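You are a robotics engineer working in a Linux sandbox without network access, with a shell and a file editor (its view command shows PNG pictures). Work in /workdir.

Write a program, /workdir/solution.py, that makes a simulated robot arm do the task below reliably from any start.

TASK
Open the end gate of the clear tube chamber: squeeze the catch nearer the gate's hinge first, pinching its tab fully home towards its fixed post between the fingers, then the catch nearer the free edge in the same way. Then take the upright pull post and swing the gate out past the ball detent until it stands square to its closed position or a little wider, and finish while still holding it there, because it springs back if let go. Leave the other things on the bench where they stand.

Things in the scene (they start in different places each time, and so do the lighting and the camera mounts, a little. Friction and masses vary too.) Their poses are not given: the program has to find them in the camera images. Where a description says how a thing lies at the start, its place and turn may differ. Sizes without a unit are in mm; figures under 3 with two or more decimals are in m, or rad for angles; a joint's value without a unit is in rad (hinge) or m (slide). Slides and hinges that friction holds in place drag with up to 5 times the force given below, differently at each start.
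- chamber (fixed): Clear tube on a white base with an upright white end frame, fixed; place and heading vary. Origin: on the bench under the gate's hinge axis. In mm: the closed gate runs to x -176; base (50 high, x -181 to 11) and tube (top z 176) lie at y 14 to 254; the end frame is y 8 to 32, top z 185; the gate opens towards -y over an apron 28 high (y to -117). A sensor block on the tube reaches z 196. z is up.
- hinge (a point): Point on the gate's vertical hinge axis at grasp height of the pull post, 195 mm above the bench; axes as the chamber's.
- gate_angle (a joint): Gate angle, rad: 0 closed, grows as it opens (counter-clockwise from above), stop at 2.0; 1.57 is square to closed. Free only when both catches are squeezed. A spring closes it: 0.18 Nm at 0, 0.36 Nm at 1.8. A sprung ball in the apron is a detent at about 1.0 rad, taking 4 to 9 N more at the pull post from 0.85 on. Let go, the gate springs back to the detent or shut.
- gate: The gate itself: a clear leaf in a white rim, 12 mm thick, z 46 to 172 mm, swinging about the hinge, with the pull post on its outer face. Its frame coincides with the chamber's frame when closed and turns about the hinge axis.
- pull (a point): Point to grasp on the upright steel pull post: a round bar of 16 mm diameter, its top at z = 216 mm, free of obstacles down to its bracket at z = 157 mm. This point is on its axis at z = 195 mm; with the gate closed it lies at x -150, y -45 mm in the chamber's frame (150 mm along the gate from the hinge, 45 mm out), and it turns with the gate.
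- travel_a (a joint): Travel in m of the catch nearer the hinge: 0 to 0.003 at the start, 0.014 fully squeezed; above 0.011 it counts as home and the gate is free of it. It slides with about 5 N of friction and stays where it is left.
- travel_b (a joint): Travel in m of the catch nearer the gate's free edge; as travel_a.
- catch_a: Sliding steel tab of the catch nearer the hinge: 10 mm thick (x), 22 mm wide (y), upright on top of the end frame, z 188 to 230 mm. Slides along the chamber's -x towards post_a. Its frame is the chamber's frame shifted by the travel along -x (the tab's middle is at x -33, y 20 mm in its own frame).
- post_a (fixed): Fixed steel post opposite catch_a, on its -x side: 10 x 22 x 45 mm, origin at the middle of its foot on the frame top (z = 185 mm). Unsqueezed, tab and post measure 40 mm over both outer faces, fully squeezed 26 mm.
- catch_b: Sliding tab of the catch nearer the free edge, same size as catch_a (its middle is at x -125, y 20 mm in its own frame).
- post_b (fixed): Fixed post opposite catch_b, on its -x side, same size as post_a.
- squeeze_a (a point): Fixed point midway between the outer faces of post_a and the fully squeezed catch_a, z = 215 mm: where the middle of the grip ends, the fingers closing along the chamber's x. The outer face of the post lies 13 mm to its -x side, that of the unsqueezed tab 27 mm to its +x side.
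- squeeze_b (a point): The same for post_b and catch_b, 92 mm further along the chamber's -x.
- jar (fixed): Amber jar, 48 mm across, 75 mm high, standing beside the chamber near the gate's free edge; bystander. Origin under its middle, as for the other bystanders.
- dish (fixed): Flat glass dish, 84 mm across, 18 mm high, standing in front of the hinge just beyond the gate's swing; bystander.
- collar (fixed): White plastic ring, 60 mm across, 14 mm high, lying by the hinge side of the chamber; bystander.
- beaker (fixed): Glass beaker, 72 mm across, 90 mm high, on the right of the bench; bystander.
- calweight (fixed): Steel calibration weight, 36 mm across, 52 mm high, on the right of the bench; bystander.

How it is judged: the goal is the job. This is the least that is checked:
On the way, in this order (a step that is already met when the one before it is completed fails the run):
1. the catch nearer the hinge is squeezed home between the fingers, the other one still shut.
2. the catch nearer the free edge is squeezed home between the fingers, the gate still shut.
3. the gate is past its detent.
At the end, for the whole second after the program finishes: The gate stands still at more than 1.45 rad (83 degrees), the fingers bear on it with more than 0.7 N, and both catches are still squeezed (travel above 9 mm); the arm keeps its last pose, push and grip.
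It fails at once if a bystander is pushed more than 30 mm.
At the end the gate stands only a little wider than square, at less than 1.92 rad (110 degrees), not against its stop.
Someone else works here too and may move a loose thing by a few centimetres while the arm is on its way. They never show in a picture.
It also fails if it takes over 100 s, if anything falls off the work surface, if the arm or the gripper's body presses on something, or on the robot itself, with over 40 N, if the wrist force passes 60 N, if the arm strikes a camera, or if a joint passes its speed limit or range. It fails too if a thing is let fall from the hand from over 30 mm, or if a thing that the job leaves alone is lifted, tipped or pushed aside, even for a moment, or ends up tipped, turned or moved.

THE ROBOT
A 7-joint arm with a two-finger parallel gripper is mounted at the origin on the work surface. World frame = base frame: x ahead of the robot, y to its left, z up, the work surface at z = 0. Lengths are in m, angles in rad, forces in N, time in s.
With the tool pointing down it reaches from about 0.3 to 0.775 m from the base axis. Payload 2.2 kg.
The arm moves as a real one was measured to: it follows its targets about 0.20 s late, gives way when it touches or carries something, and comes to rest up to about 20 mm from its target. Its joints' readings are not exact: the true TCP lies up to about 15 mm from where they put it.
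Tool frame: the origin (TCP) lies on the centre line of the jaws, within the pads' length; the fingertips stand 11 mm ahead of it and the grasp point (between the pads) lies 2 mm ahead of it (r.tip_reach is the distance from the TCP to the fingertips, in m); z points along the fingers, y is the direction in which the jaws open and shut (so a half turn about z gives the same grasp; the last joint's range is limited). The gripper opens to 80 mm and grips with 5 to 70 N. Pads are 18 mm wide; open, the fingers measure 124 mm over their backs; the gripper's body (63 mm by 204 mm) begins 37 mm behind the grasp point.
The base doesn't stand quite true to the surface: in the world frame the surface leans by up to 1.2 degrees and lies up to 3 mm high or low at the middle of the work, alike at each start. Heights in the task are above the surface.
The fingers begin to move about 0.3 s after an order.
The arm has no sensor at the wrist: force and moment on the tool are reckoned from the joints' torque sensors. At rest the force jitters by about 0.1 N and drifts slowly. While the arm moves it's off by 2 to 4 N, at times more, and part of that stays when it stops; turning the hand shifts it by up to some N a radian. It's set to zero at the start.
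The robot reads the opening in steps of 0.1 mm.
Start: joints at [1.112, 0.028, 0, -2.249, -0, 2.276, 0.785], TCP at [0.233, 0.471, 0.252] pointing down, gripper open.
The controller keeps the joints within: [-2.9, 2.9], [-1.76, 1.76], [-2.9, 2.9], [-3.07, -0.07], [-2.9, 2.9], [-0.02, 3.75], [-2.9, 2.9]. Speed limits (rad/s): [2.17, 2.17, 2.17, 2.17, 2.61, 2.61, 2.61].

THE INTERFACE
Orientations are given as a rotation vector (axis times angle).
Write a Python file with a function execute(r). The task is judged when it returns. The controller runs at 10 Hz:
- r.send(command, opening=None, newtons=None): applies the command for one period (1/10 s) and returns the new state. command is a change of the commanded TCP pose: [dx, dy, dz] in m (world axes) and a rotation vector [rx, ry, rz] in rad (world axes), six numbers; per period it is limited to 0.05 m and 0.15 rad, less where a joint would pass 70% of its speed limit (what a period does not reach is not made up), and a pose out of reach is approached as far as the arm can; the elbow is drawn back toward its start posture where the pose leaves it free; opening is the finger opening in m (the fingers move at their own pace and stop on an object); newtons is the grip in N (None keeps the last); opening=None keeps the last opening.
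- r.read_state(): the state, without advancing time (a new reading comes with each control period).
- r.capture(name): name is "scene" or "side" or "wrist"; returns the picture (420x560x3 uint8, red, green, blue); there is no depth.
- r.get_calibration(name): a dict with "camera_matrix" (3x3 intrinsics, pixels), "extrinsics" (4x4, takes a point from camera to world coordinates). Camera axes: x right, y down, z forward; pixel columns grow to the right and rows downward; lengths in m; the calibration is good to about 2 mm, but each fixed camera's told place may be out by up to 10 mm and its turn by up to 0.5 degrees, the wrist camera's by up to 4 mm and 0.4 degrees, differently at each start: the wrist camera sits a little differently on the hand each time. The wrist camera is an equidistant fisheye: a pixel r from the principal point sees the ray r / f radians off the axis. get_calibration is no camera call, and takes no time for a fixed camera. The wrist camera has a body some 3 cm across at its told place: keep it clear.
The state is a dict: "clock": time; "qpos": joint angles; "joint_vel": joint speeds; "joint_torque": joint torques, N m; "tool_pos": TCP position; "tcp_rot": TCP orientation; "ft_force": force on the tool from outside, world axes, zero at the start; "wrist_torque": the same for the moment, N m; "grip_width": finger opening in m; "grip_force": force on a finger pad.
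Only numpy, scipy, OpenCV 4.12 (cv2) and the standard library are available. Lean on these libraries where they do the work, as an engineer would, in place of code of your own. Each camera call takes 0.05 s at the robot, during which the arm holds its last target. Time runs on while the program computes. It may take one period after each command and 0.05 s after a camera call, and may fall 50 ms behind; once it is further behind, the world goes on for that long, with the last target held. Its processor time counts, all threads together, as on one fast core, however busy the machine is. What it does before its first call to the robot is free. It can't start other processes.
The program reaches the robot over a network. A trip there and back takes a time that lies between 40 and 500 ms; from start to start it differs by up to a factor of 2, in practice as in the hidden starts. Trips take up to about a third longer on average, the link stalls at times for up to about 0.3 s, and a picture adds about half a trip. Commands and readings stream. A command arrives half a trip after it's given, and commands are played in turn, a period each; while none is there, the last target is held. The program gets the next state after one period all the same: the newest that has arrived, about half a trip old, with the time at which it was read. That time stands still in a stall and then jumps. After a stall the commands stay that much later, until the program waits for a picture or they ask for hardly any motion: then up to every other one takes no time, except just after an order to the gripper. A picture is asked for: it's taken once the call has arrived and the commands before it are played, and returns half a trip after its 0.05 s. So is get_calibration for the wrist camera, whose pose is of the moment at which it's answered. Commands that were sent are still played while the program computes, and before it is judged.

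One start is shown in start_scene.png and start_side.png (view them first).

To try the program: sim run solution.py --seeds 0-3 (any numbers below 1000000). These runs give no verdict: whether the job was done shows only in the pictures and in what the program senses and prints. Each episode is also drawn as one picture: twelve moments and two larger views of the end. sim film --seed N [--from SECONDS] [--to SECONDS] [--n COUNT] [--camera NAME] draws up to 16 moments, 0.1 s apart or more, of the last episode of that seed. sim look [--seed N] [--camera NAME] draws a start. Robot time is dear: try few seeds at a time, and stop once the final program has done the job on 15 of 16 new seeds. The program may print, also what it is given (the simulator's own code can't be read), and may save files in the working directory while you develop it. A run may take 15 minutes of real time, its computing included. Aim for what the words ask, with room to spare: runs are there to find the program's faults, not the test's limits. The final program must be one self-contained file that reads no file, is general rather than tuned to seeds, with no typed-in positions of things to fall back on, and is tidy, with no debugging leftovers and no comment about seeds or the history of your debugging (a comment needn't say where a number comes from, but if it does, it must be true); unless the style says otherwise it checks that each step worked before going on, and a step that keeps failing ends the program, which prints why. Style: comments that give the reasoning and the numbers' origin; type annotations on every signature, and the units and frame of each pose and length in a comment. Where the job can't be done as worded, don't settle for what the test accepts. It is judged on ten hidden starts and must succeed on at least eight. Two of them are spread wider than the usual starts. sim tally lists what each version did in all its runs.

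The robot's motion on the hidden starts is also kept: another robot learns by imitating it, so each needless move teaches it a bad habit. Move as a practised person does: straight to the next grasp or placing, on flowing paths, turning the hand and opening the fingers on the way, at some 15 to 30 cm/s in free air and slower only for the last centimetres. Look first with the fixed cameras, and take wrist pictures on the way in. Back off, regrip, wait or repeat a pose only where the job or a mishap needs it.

View /workdir/start_scene.png

View /workdir/start_side.png

```bash
cd /workdir; ls -la; sim --help; sim run --help; sim look --help; sim film --help; nproc; python3 -V
```

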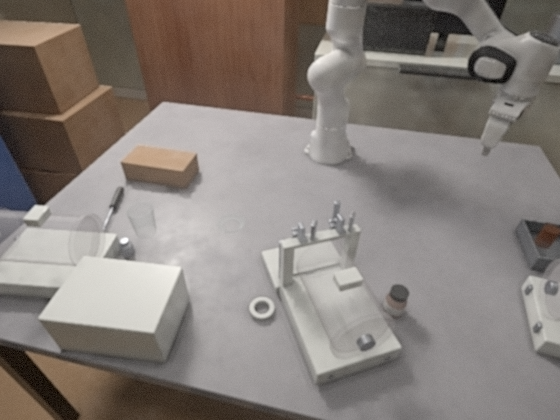

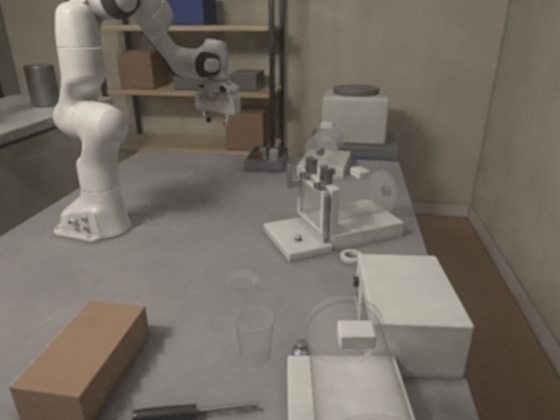

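```text
total 592
drwxr-xr-x  3 agent agent   4096 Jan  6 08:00 .
drwxr-xr-x 23 root  root    4096 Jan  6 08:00 ..
drwxr-xr-x  2 agent agent   4096 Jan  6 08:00 pics
-rw-r--r--  1 agent agent 316235 Jan  1  1970 start_scene.png
-rw-r--r--  1 agent agent 274221 Jan  1  1970 start_side.png
usage: sim [-h] {run,look,film,tally} ...

positional arguments:
  {run,look,film,tally}

options:
  -h, --help            show this help message and exit
usage: sim run [-h] [--seeds SEEDS] [--film] program

positional arguments:
  program

options:
  -h, --help     show this help message and exit
  --seeds SEEDS
  --film
usage: sim look [-h] [--seed SEED] [--camera CAMERA]

options:
  -h, --help       show this help message and exit
  --seed SEED
  --camera CAMERA
usage: sim film [-h] [--seed SEED] [--from START] [--to STOP] [--n N]
                [--camera CAMERA]

options:
  -h, --help       show this help message and exit
  --seed SEED
  --from START
  --to STOP
  --n N
  --camera CAMERA
4
Python 3.13.15
```

```bash
cd /workdir; sim look --seed 1; sim look --seed 2 --camera wrist; sim look --seed 2 --camera scene; ls -la pics; sim tally; python3 -c "
import cv2,scipy,numpy;print(cv2.__version__,scipy.__version__,numpy.__version__)"; pip list 2>/dev/null
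```

```bash
cd /workdir; python3 -c "
import cv2
a=cv2.imread('start_scene.png')[180:400,230:450];b=cv2.imread('start_side.png')[100:290,240:430]
cv2.imwrite('/tmp/z.png',cv2.hconcat([cv2.resize(a,(880,880),interpolation=cv2.INTER_CUBIC),cv2.resize(b,(880,880),interpolation=cv2.INTER_CUBIC)]))"
```

View /tmp/z.png

```text
picture: /workdir/pics/look_1.png
picture: /workdir/pics/look_2.png
picture: /workdir/pics/look_3.png
total 876
drwxr-xr-x 2 agent agent   4096 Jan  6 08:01 .
drwxr-xr-x 3 agent agent   4096 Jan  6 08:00 ..
-rw-r--r-- 1 agent agent 310486 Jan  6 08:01 look_1.png
-rw-r--r-- 1 agent agent 264611 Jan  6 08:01 look_2.png
-rw-r--r-- 1 agent agent 308716 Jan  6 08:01 look_3.png
no runs yet
4.12.0 1.16.1 2.3.5
```

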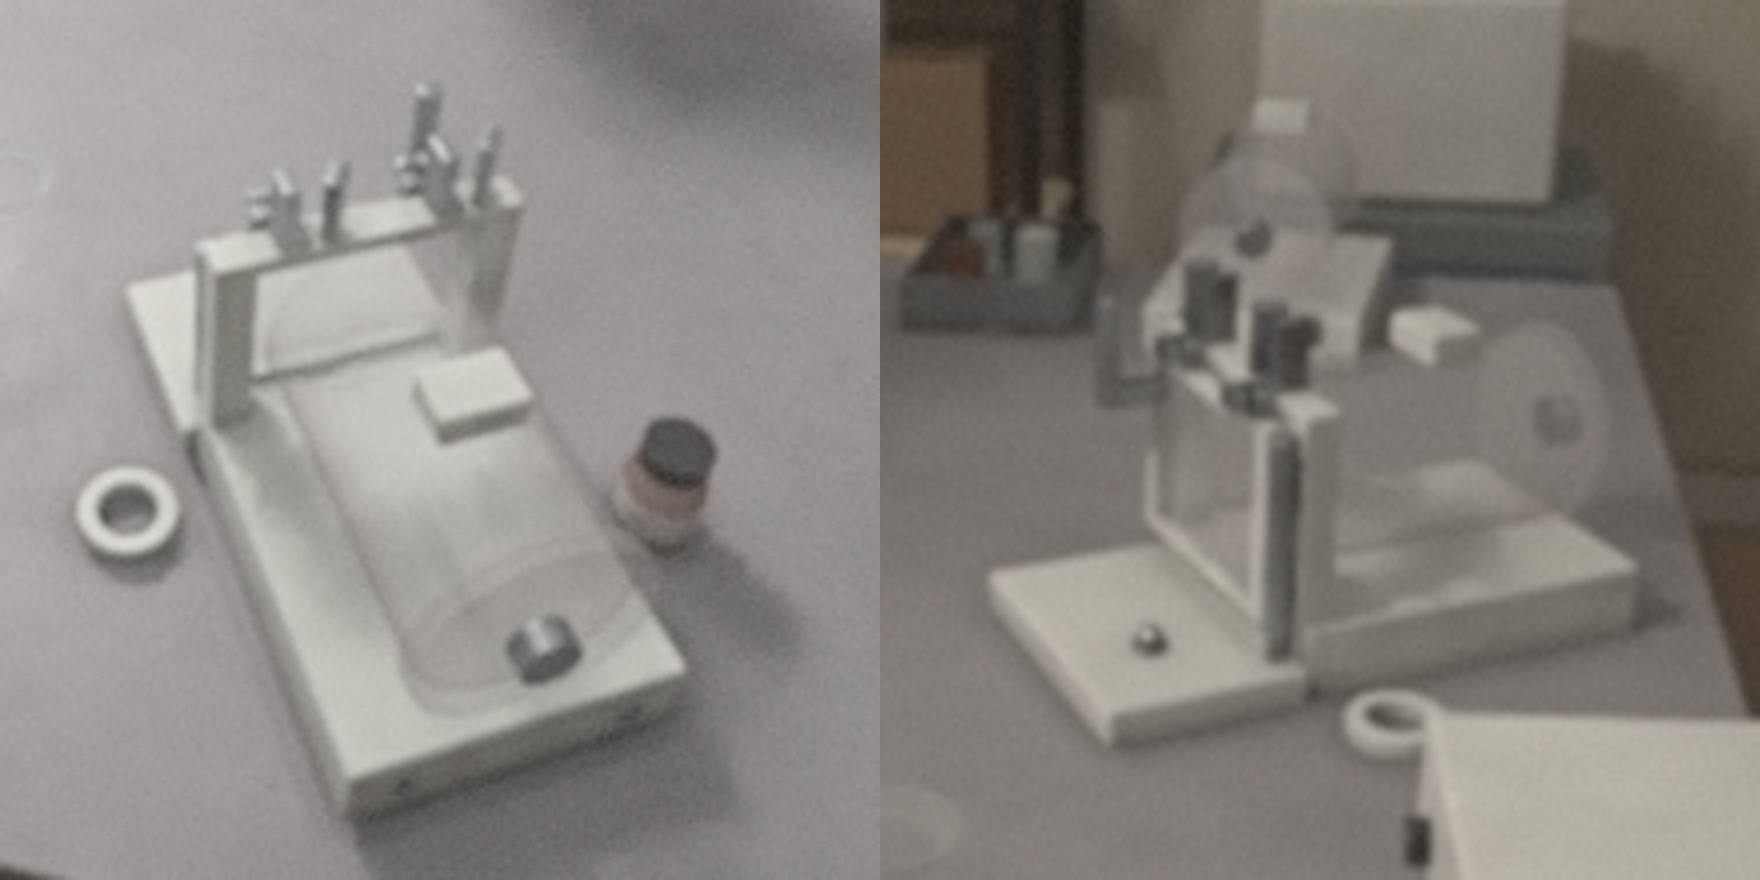

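```bash
cd /workdir; for s in 3 4 5 6 7 8 9 10 11; do sim look --seed $s --camera scene; done; python3 -c "
import cv2,numpy as np
im=[cv2.imread(f'pics/look_{i}.png') for i in range(1,13)]
print([i.shape for i in im])
cv2.imwrite('/tmp/z.png',np.vstack([np.hstack(im[k*3:k*3+3]) for k in range(4)]))"
```

View /tmp/z.png

```text
picture: /workdir/pics/look_4.png
picture: /workdir/pics/look_5.png
picture: /workdir/pics/look_6.png
picture: /workdir/pics/look_7.png
picture: /workdir/pics/look_8.png
picture: /workdir/pics/look_9.png
picture: /workdir/pics/look_10.png
picture: /workdir/pics/look_11.png
picture: /workdir/pics/look_12.png
[(420, 560, 3), (420, 560, 3), (420, 560, 3), (420, 560, 3), (420, 560, 3), (420, 560, 3), (420, 560, 3), (420, 560, 3), (420, 560, 3), (420, 560, 3), (420, 560, 3), (420, 560, 3)]
```

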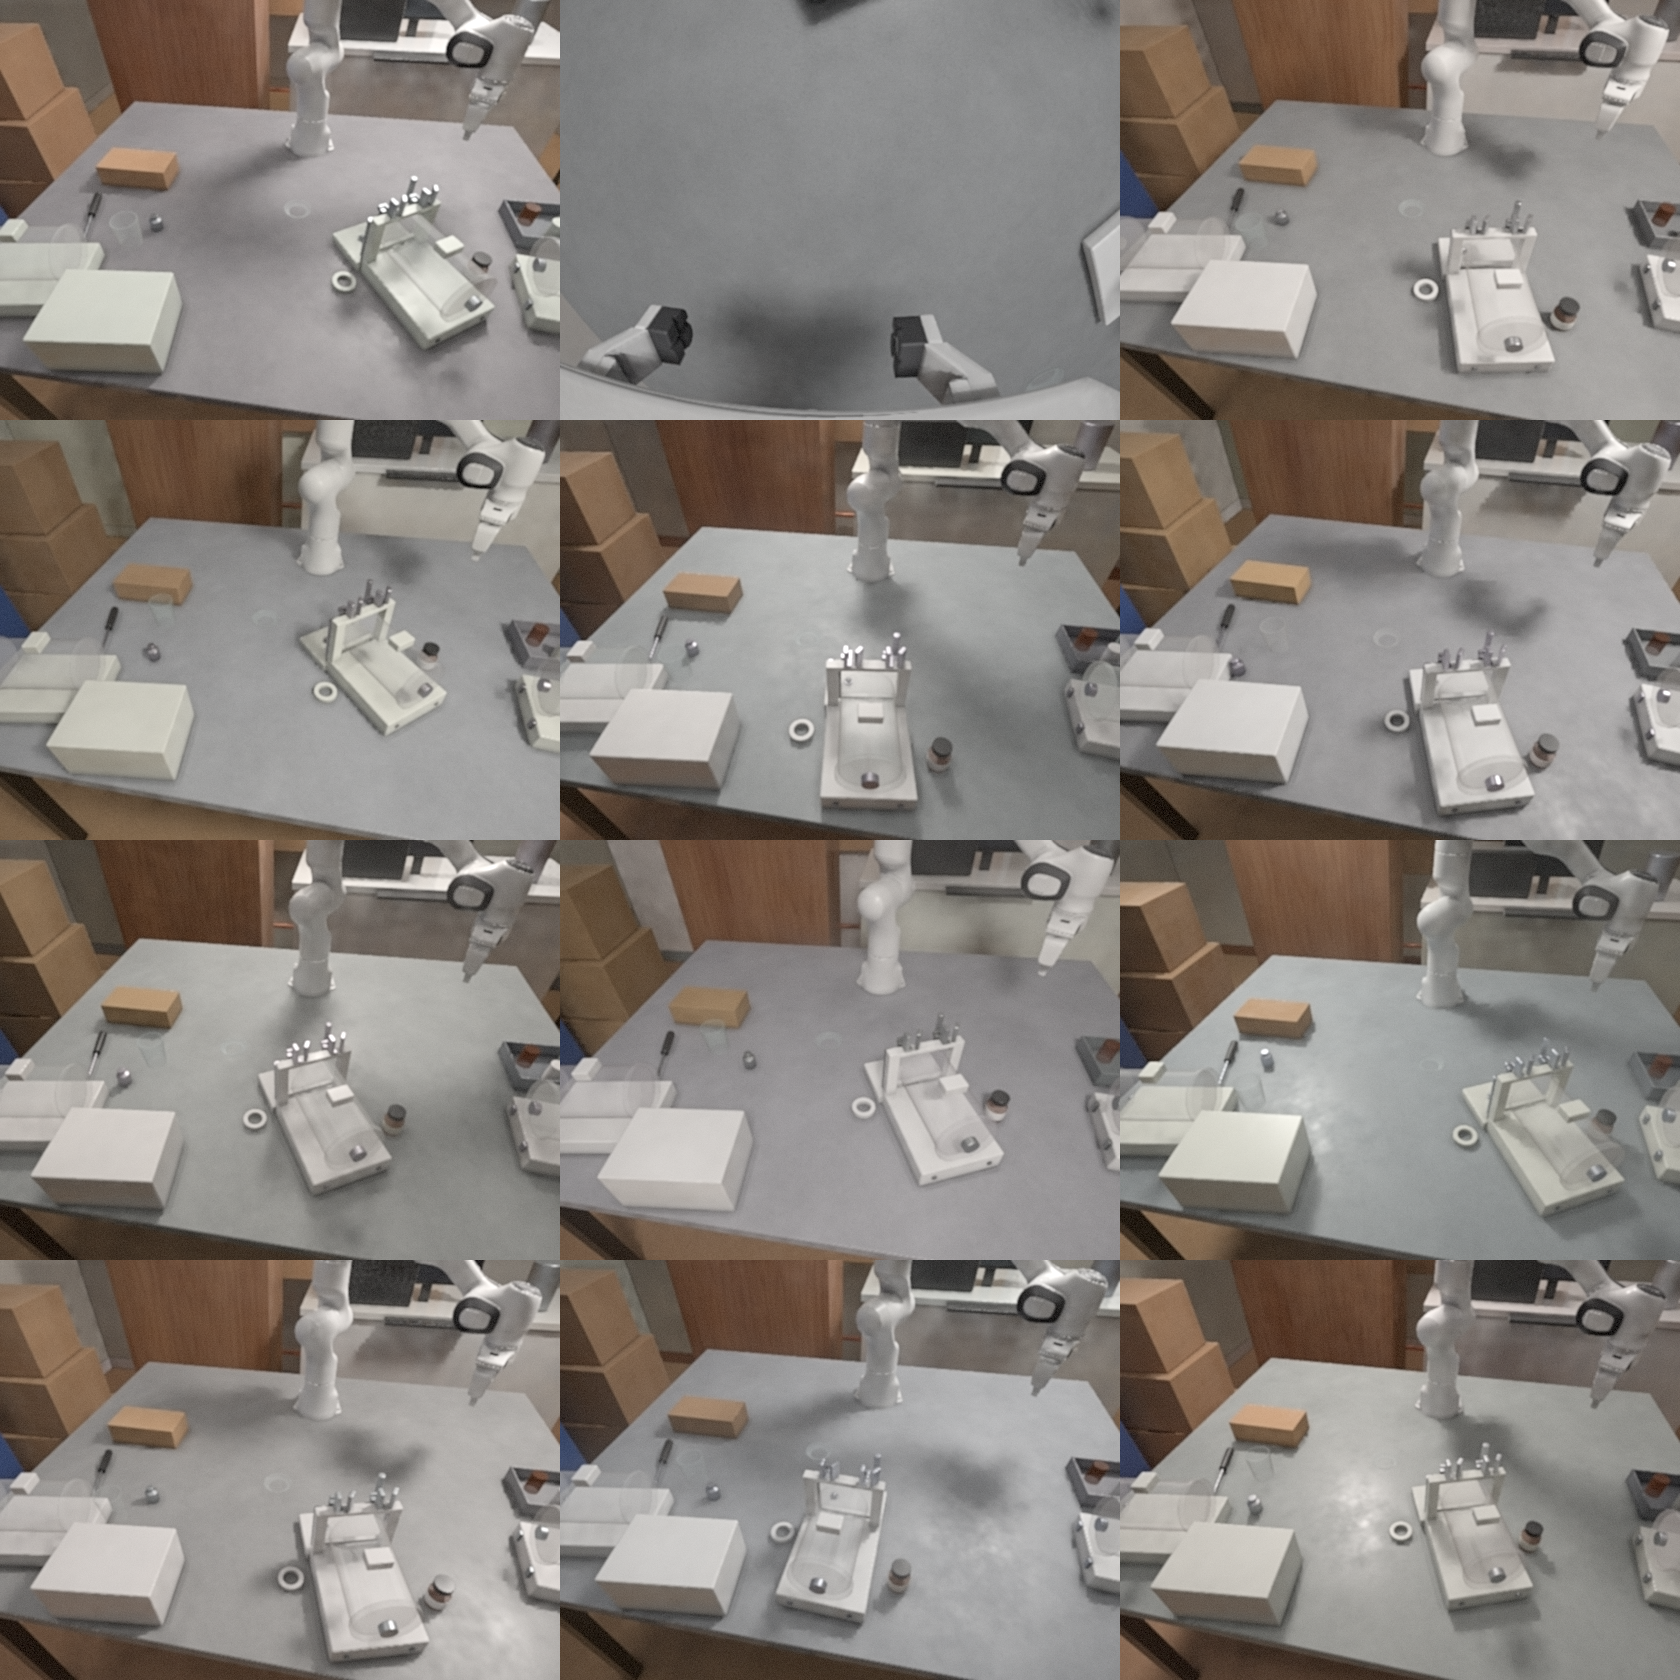

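```bash
cd /workdir; mkdir -p dev data; cat > dev/grab.py <<'E'
import numpy as np, pickle, os, time
def execute(r):
    d={'s':r.read_state()}
    for c in ('scene','side','wrist'):
        d[c]=r.capture(c); d[c+'_cal']=r.get_calibration(c)
        print(c, r.read_state()['clock'])
    n=len([f for f in os.listdir('/workdir/data') if f.startswith('g')])
    key=int(abs(d['scene_cal']['extrinsics'][0][3])*1e6)
    pickle.dump(d,open(f'/workdir/data/g{key}.pkl','wb'))
    np.set_printoptions(precision=4,suppress=True)
    print(key)
    print(d['s']); 
    for c in ('scene','side','wrist'): print(d[c+'_cal'])
    print([a for a in dir(r) if not a.startswith('_')], r.tip_reach)
E
time sim run dev/grab.py --seeds 0-1; ls data
```

```text
seed 0: ran (1.86 s)
  peaks (forces smoothed over 0.04 s; joint_speed as a share of its limit): {'wrist_N': 0.03, 'joint_speed': 0.0}
  printed:
    scene 0.125
    side 0.2667
    wrist 0.525
    1221766
    {'clock': 0.0, 'qpos': array([ 1.1119,  0.0281,  0.0001, -2.2549, -0.    ,  2.2759,  0.7854]), 'joint_vel': array([-0.0026, -0.0002, -0.0024, -0.0005,  0.0009,  0.004 ,  0.0004]), 'joint_torque': array([ -0.2988, -29.8946,  -0.2549,  21.6807,   0.4734,   2.5269,
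             0.0284]), 'tool_pos': array([0.2314, 0.4684, 0.2492]), 'tcp_rot': array([ 2.6652,  1.6561, -0.0095]), 'ft_force': array([0., 0., 0.]), 'wrist_torque': array([-0.0014, -0.0009, -0.0022]), 'grip_force': 0.0, 'grip_width': 0.08054599999999999}
    {'camera_matrix': array([[359.6406,   0.    , 279.0568],
           [  0.    , 359.6406, 210.8901],
           [  0.    ,   0.    ,   1.    ]]), 'extrinsics': array([[-0.1779,  0.6626, -0.7276,  1.2218],
           [ 0.9838,  0.1347, -0.1179,  0.0566],
           [ 0.0199, -0.7368, -0.6758,  0.7744],
           [ 0.    ,  0.    ,  0.    ,  1.    ]])}
    {'camera_matrix': array([[433.3518,   0.    , 276.751 ],
           [  0.    , 433.3518, 206.2162],
           [  0.    ,   0.    ,   1.    ]]), 'extrinsics': array([[ 0.9885,  0.0554, -0.141 ,  0.7148],
           [ 0.1515, -0.3506,  0.9242, -1.1212],
           [ 0.0018, -0.9349, -0.355 ,  0.548 ],
           [ 0.    ,  0.    ,  0.    ,  1.    ]])}
    {'camera_matrix': array([[326.8587,   0.    , 280.1726],
           [  0.    , 326.8587, 211.1004],
           [  0.    ,   0.    ,   1.    ]]), 'extrinsics': array([[ 0.8967, -0.4093, -0.1684,  0.2875],
           [-0.4426, -0.8294, -0.341 ,  0.5324],
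           [-0.0001,  0.3803, -0.9249,  0.3294],
           [ 0.    ,  0.    ,  0.    ,  1.    ]])}
    ['IKError', 'capture', 'get_calibration', 'read_state', 'send', 'tip_reach'] 0.011
seed 1: ran (1.94 s)
  peaks (forces smoothed over 0.04 s; joint_speed as a share of its limit): {'wrist_N': 0.03, 'joint_speed': 0.0}
  printed:
    scene 0.125
    side 0.3167
    wrist 0.6
    1225997
    {'clock': 0.0, 'qpos': array([ 1.1119,  0.0281,  0.0001, -2.2549,  0.    ,  2.2759,  0.7854]), 'joint_vel': array([-0.0023,  0.0008,  0.0027,  0.0019,  0.0012,  0.0019,  0.0011]), 'joint_torque': array([ -0.2983, -29.8908,  -0.2531,  21.6853,   0.4768,   2.5284,
             0.0284]), 'tool_pos': array([0.2314, 0.4684, 0.2492]), 'tcp_rot': array([ 2.6652,  1.6561, -0.0095]), 'ft_force': array([0., 0., 0.]), 'wrist_torque': array([ 0.0021, -0.0049,  0.0014]), 'grip_force': 0.0, 'grip_width': 0.08054599999999999}
    {'camera_matrix': array([[359.6406,   0.    , 279.0568],
           [  0.    , 359.6406, 210.8901],
           [  0.    ,   0.    ,   1.    ]]), 'extrinsics': array([[-0.1365,  0.6519, -0.7459,  1.226 ],
           [ 0.9904,  0.1044, -0.09  ,  0.0367],
           [ 0.0192, -0.7511, -0.6599,  0.732 ],
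           [ 0.    ,  0.    ,  0.    ,  1.    ]])}
    {'camera_matrix': array([[433.3518,   0.    , 276.751 ],
           [  0.    , 433.3518, 206.2162],
           [  0.    ,   0.    ,   1.    ]]), 'extrinsics': array([[ 0.99  ,  0.0207, -0.1398,  0.7146],
           [ 0.1374, -0.3721,  0.918 , -1.1074],
           [-0.033 , -0.928 , -0.3712,  0.563 ],
           [ 0.    ,  0.    ,  0.    ,  1.    ]])}
    {'camera_matrix': array([[326.8587,   0.    , 280.1726],
           [  0.    , 326.8587, 211.1004],
           [  0.    ,   0.    ,   1.    ]]), 'extrinsics': array([[ 0.8967, -0.4093, -0.1684,  0.2875],
           [-0.4426, -0.8294, -0.341 ,  0.5324],
           [-0.0001,  0.3803, -0.9249,  0.3294],
           [ 0.    ,  0.    ,  0.    ,  1.    ]])}
    ['IKError', 'capture', 'get_calibration', 'read_state', 'send', 'tip_reach'] 0.011
2 run
g1221766.pkl
g1225997.pkl

real	0m4.313s
user	0m0.032s
sys	0m0.004s
```

```bash
cd /workdir; sim run dev/grab.py --seeds 2-17 | grep -E "^seed|^    [0-9]{6,}|  wrist"; ls data pics; sim tally
```

```text
seed 2: ran (2.01 s)
    wrist 0.6583
    1239666
seed 3: ran (1.96 s)
    wrist 0.6083
    1240202
seed 4: ran (1.82 s)
    wrist 0.4833
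    1237368
seed 5: ran (2.12 s)
    wrist 0.75
    1229896
seed 6: ran (1.98 s)
    wrist 0.6417
    1224314
seed 7: ran (1.83 s)
    wrist 0.5
    1214656
seed 8: ran (1.93 s)
    wrist 0.5917
    1257082
seed 9: ran (1.93 s)
    wrist 0.5917
    1226662
seed 10: ran (2.14 s)
    wrist 0.7833
    1224752
seed 11: ran (1.88 s)
    wrist 0.55
    1215649
seed 12: ran (1.97 s)
    wrist 0.6333
    1227484
seed 13: ran (1.82 s)
    wrist 0.4833
    1243928
seed 14: ran (1.9 s)
    wrist 0.5667
    1239229
seed 15: ran (2.1 s)
    wrist 0.7417
    1222168
seed 16: ran (2.1 s)
    wrist 0.75
    1247022
seed 17: ran (2.05 s)
    wrist 0.6833
    1236593
data:
g1214656.pkl
g1215649.pkl
g1221766.pkl
g1222168.pkl
g1224314.pkl
g1224752.pkl
g1225997.pkl
g1226662.pkl
g1227484.pkl
g1229896.pkl
g1236593.pkl
g1237368.pkl
g1239229.pkl
g1239666.pkl
g1240202.pkl
g1243928.pkl
g1247022.pkl
g1257082.pkl

pics:
look_1.png
look_10.png
look_11.png
look_12.png
look_2.png
look_3.png
look_4.png
look_5.png
look_6.png
look_7.png
look_8.png
look_9.png
version 1, dev/grab.py: 18 runs, on seeds 0-17; peak wrist force 0 N, highest fall 0 mm
The program as it stands hasn't run.
```

```bash
cd /workdir; i=0; for k in 1221766 1225997 1239666 1240202 1237368 1229896 1224314 1214656 1257082 1226662 1224752 1215649 1227484 1243928 1239229 1222168 1247022 1236593; do mv data/g$k.pkl data/s$i.pkl; i=$((i+1)); done
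cat > /tmp/a.py <<'E'
import pickle,numpy as np,cv2
np.set_printoptions(precision=4,suppress=True)
d=pickle.load(open('data/s0.pkl','rb'))
def bp(c,u,v,z):
    K=d[c+'_cal']['camera_matrix'];T=d[c+'_cal']['extrinsics']
    ray=T[:3,:3]@np.linalg.solve(K,[u,v,1]);return T[:3,3]+ray*(z-T[2,3])/ray[2]
S=lambda x,y,z:bp('scene',230+(x+.5)/4-.5,180+(y+.5)/4-.5,z)
D=lambda x,y,z:bp('side',240+(x+.5)*190/880-.5,100+(y+.5)*190/880-.5,z)
a=S(345,780,.05);b=S(685,662,.05);print(a,b,np.linalg.norm(a-b))
ex=(a-b)/np.linalg.norm(a-b);ey=np.array([-ex[1],ex[0],0]);o=a-.011*ex-.254*ey
print(o,np.degrees(np.arctan2(ex[1],ex[0])))
L=lambda p:np.array([(p-o)@ex,(p-o)@ey,p[2]])*1000
for n,p in dict(apr=S(127,288,.028),apr2=S(405,243,.028),fr=S(197,245,.185),fr2=S(215,270,.185),fr3=S(522,203,.185),fr4=S(505,175,.185),s1=S(415,378,.196),s2=S(500,348,.196),s3=S(532,395,.196),s4=S(445,425,.196),pull=S(428,92,.216),
 da=D(990-880,575,.028),db=D(1112-880,715,.028),dc=D(1305-880,672,.028),dd=D(1635-880,565,.05),de=D(1308-880,635,.05),ball=D(1150-880,645,.03)).items(): print(n,L(p))
ims=[pickle.load(open(f'data/s{i}.pkl','rb'))['side'][...,::-1] for i in range(12)]
cv2.imwrite('/tmp/z.png',np.vstack([np.hstack(ims[k*3:k*3+3]) for k in range(4)]))
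print(np.abs(d['scene'][...,::-1].astype(int)-cv2.imread('start_scene.png')).mean())
E
python3 /tmp/a.py
```

View /tmp/z.png

```text
[0.903  0.0883 0.05  ] [0.807  0.2604 0.05  ] 0.19706837379894812
[ 0.6758 -0.0258  0.05  ] -60.86127943799953
apr [  15.6432 -107.2441   28.    ]
apr2 [-183.4758  -86.9833   28.    ]
fr [  7.0498   5.8893 185.    ]
fr2 [  3.6745  26.4336 185.    ]
fr3 [-181.8387   32.2127  185.    ]
fr4 [-183.3633    8.5668  185.    ]
s1 [-64.2618 134.4305 196.    ]
s2 [-113.9821  130.5649  196.    ]
s3 [-115.245   162.0333  196.    ]
s4 [-65.9923 164.8548 196.    ]
pull [-153.0653  -41.5516  216.    ]
da [-179.9815 -111.4638   28.    ]
db [  34.7948 -111.5992   28.    ]
dc [22.7544 16.4464 28.    ]
dd [ -4.0762 264.8407  50.    ]
de [19.0063 19.2011 50.    ]
ball [-39.6264 -56.6513  30.    ]
32.35958191609977
```

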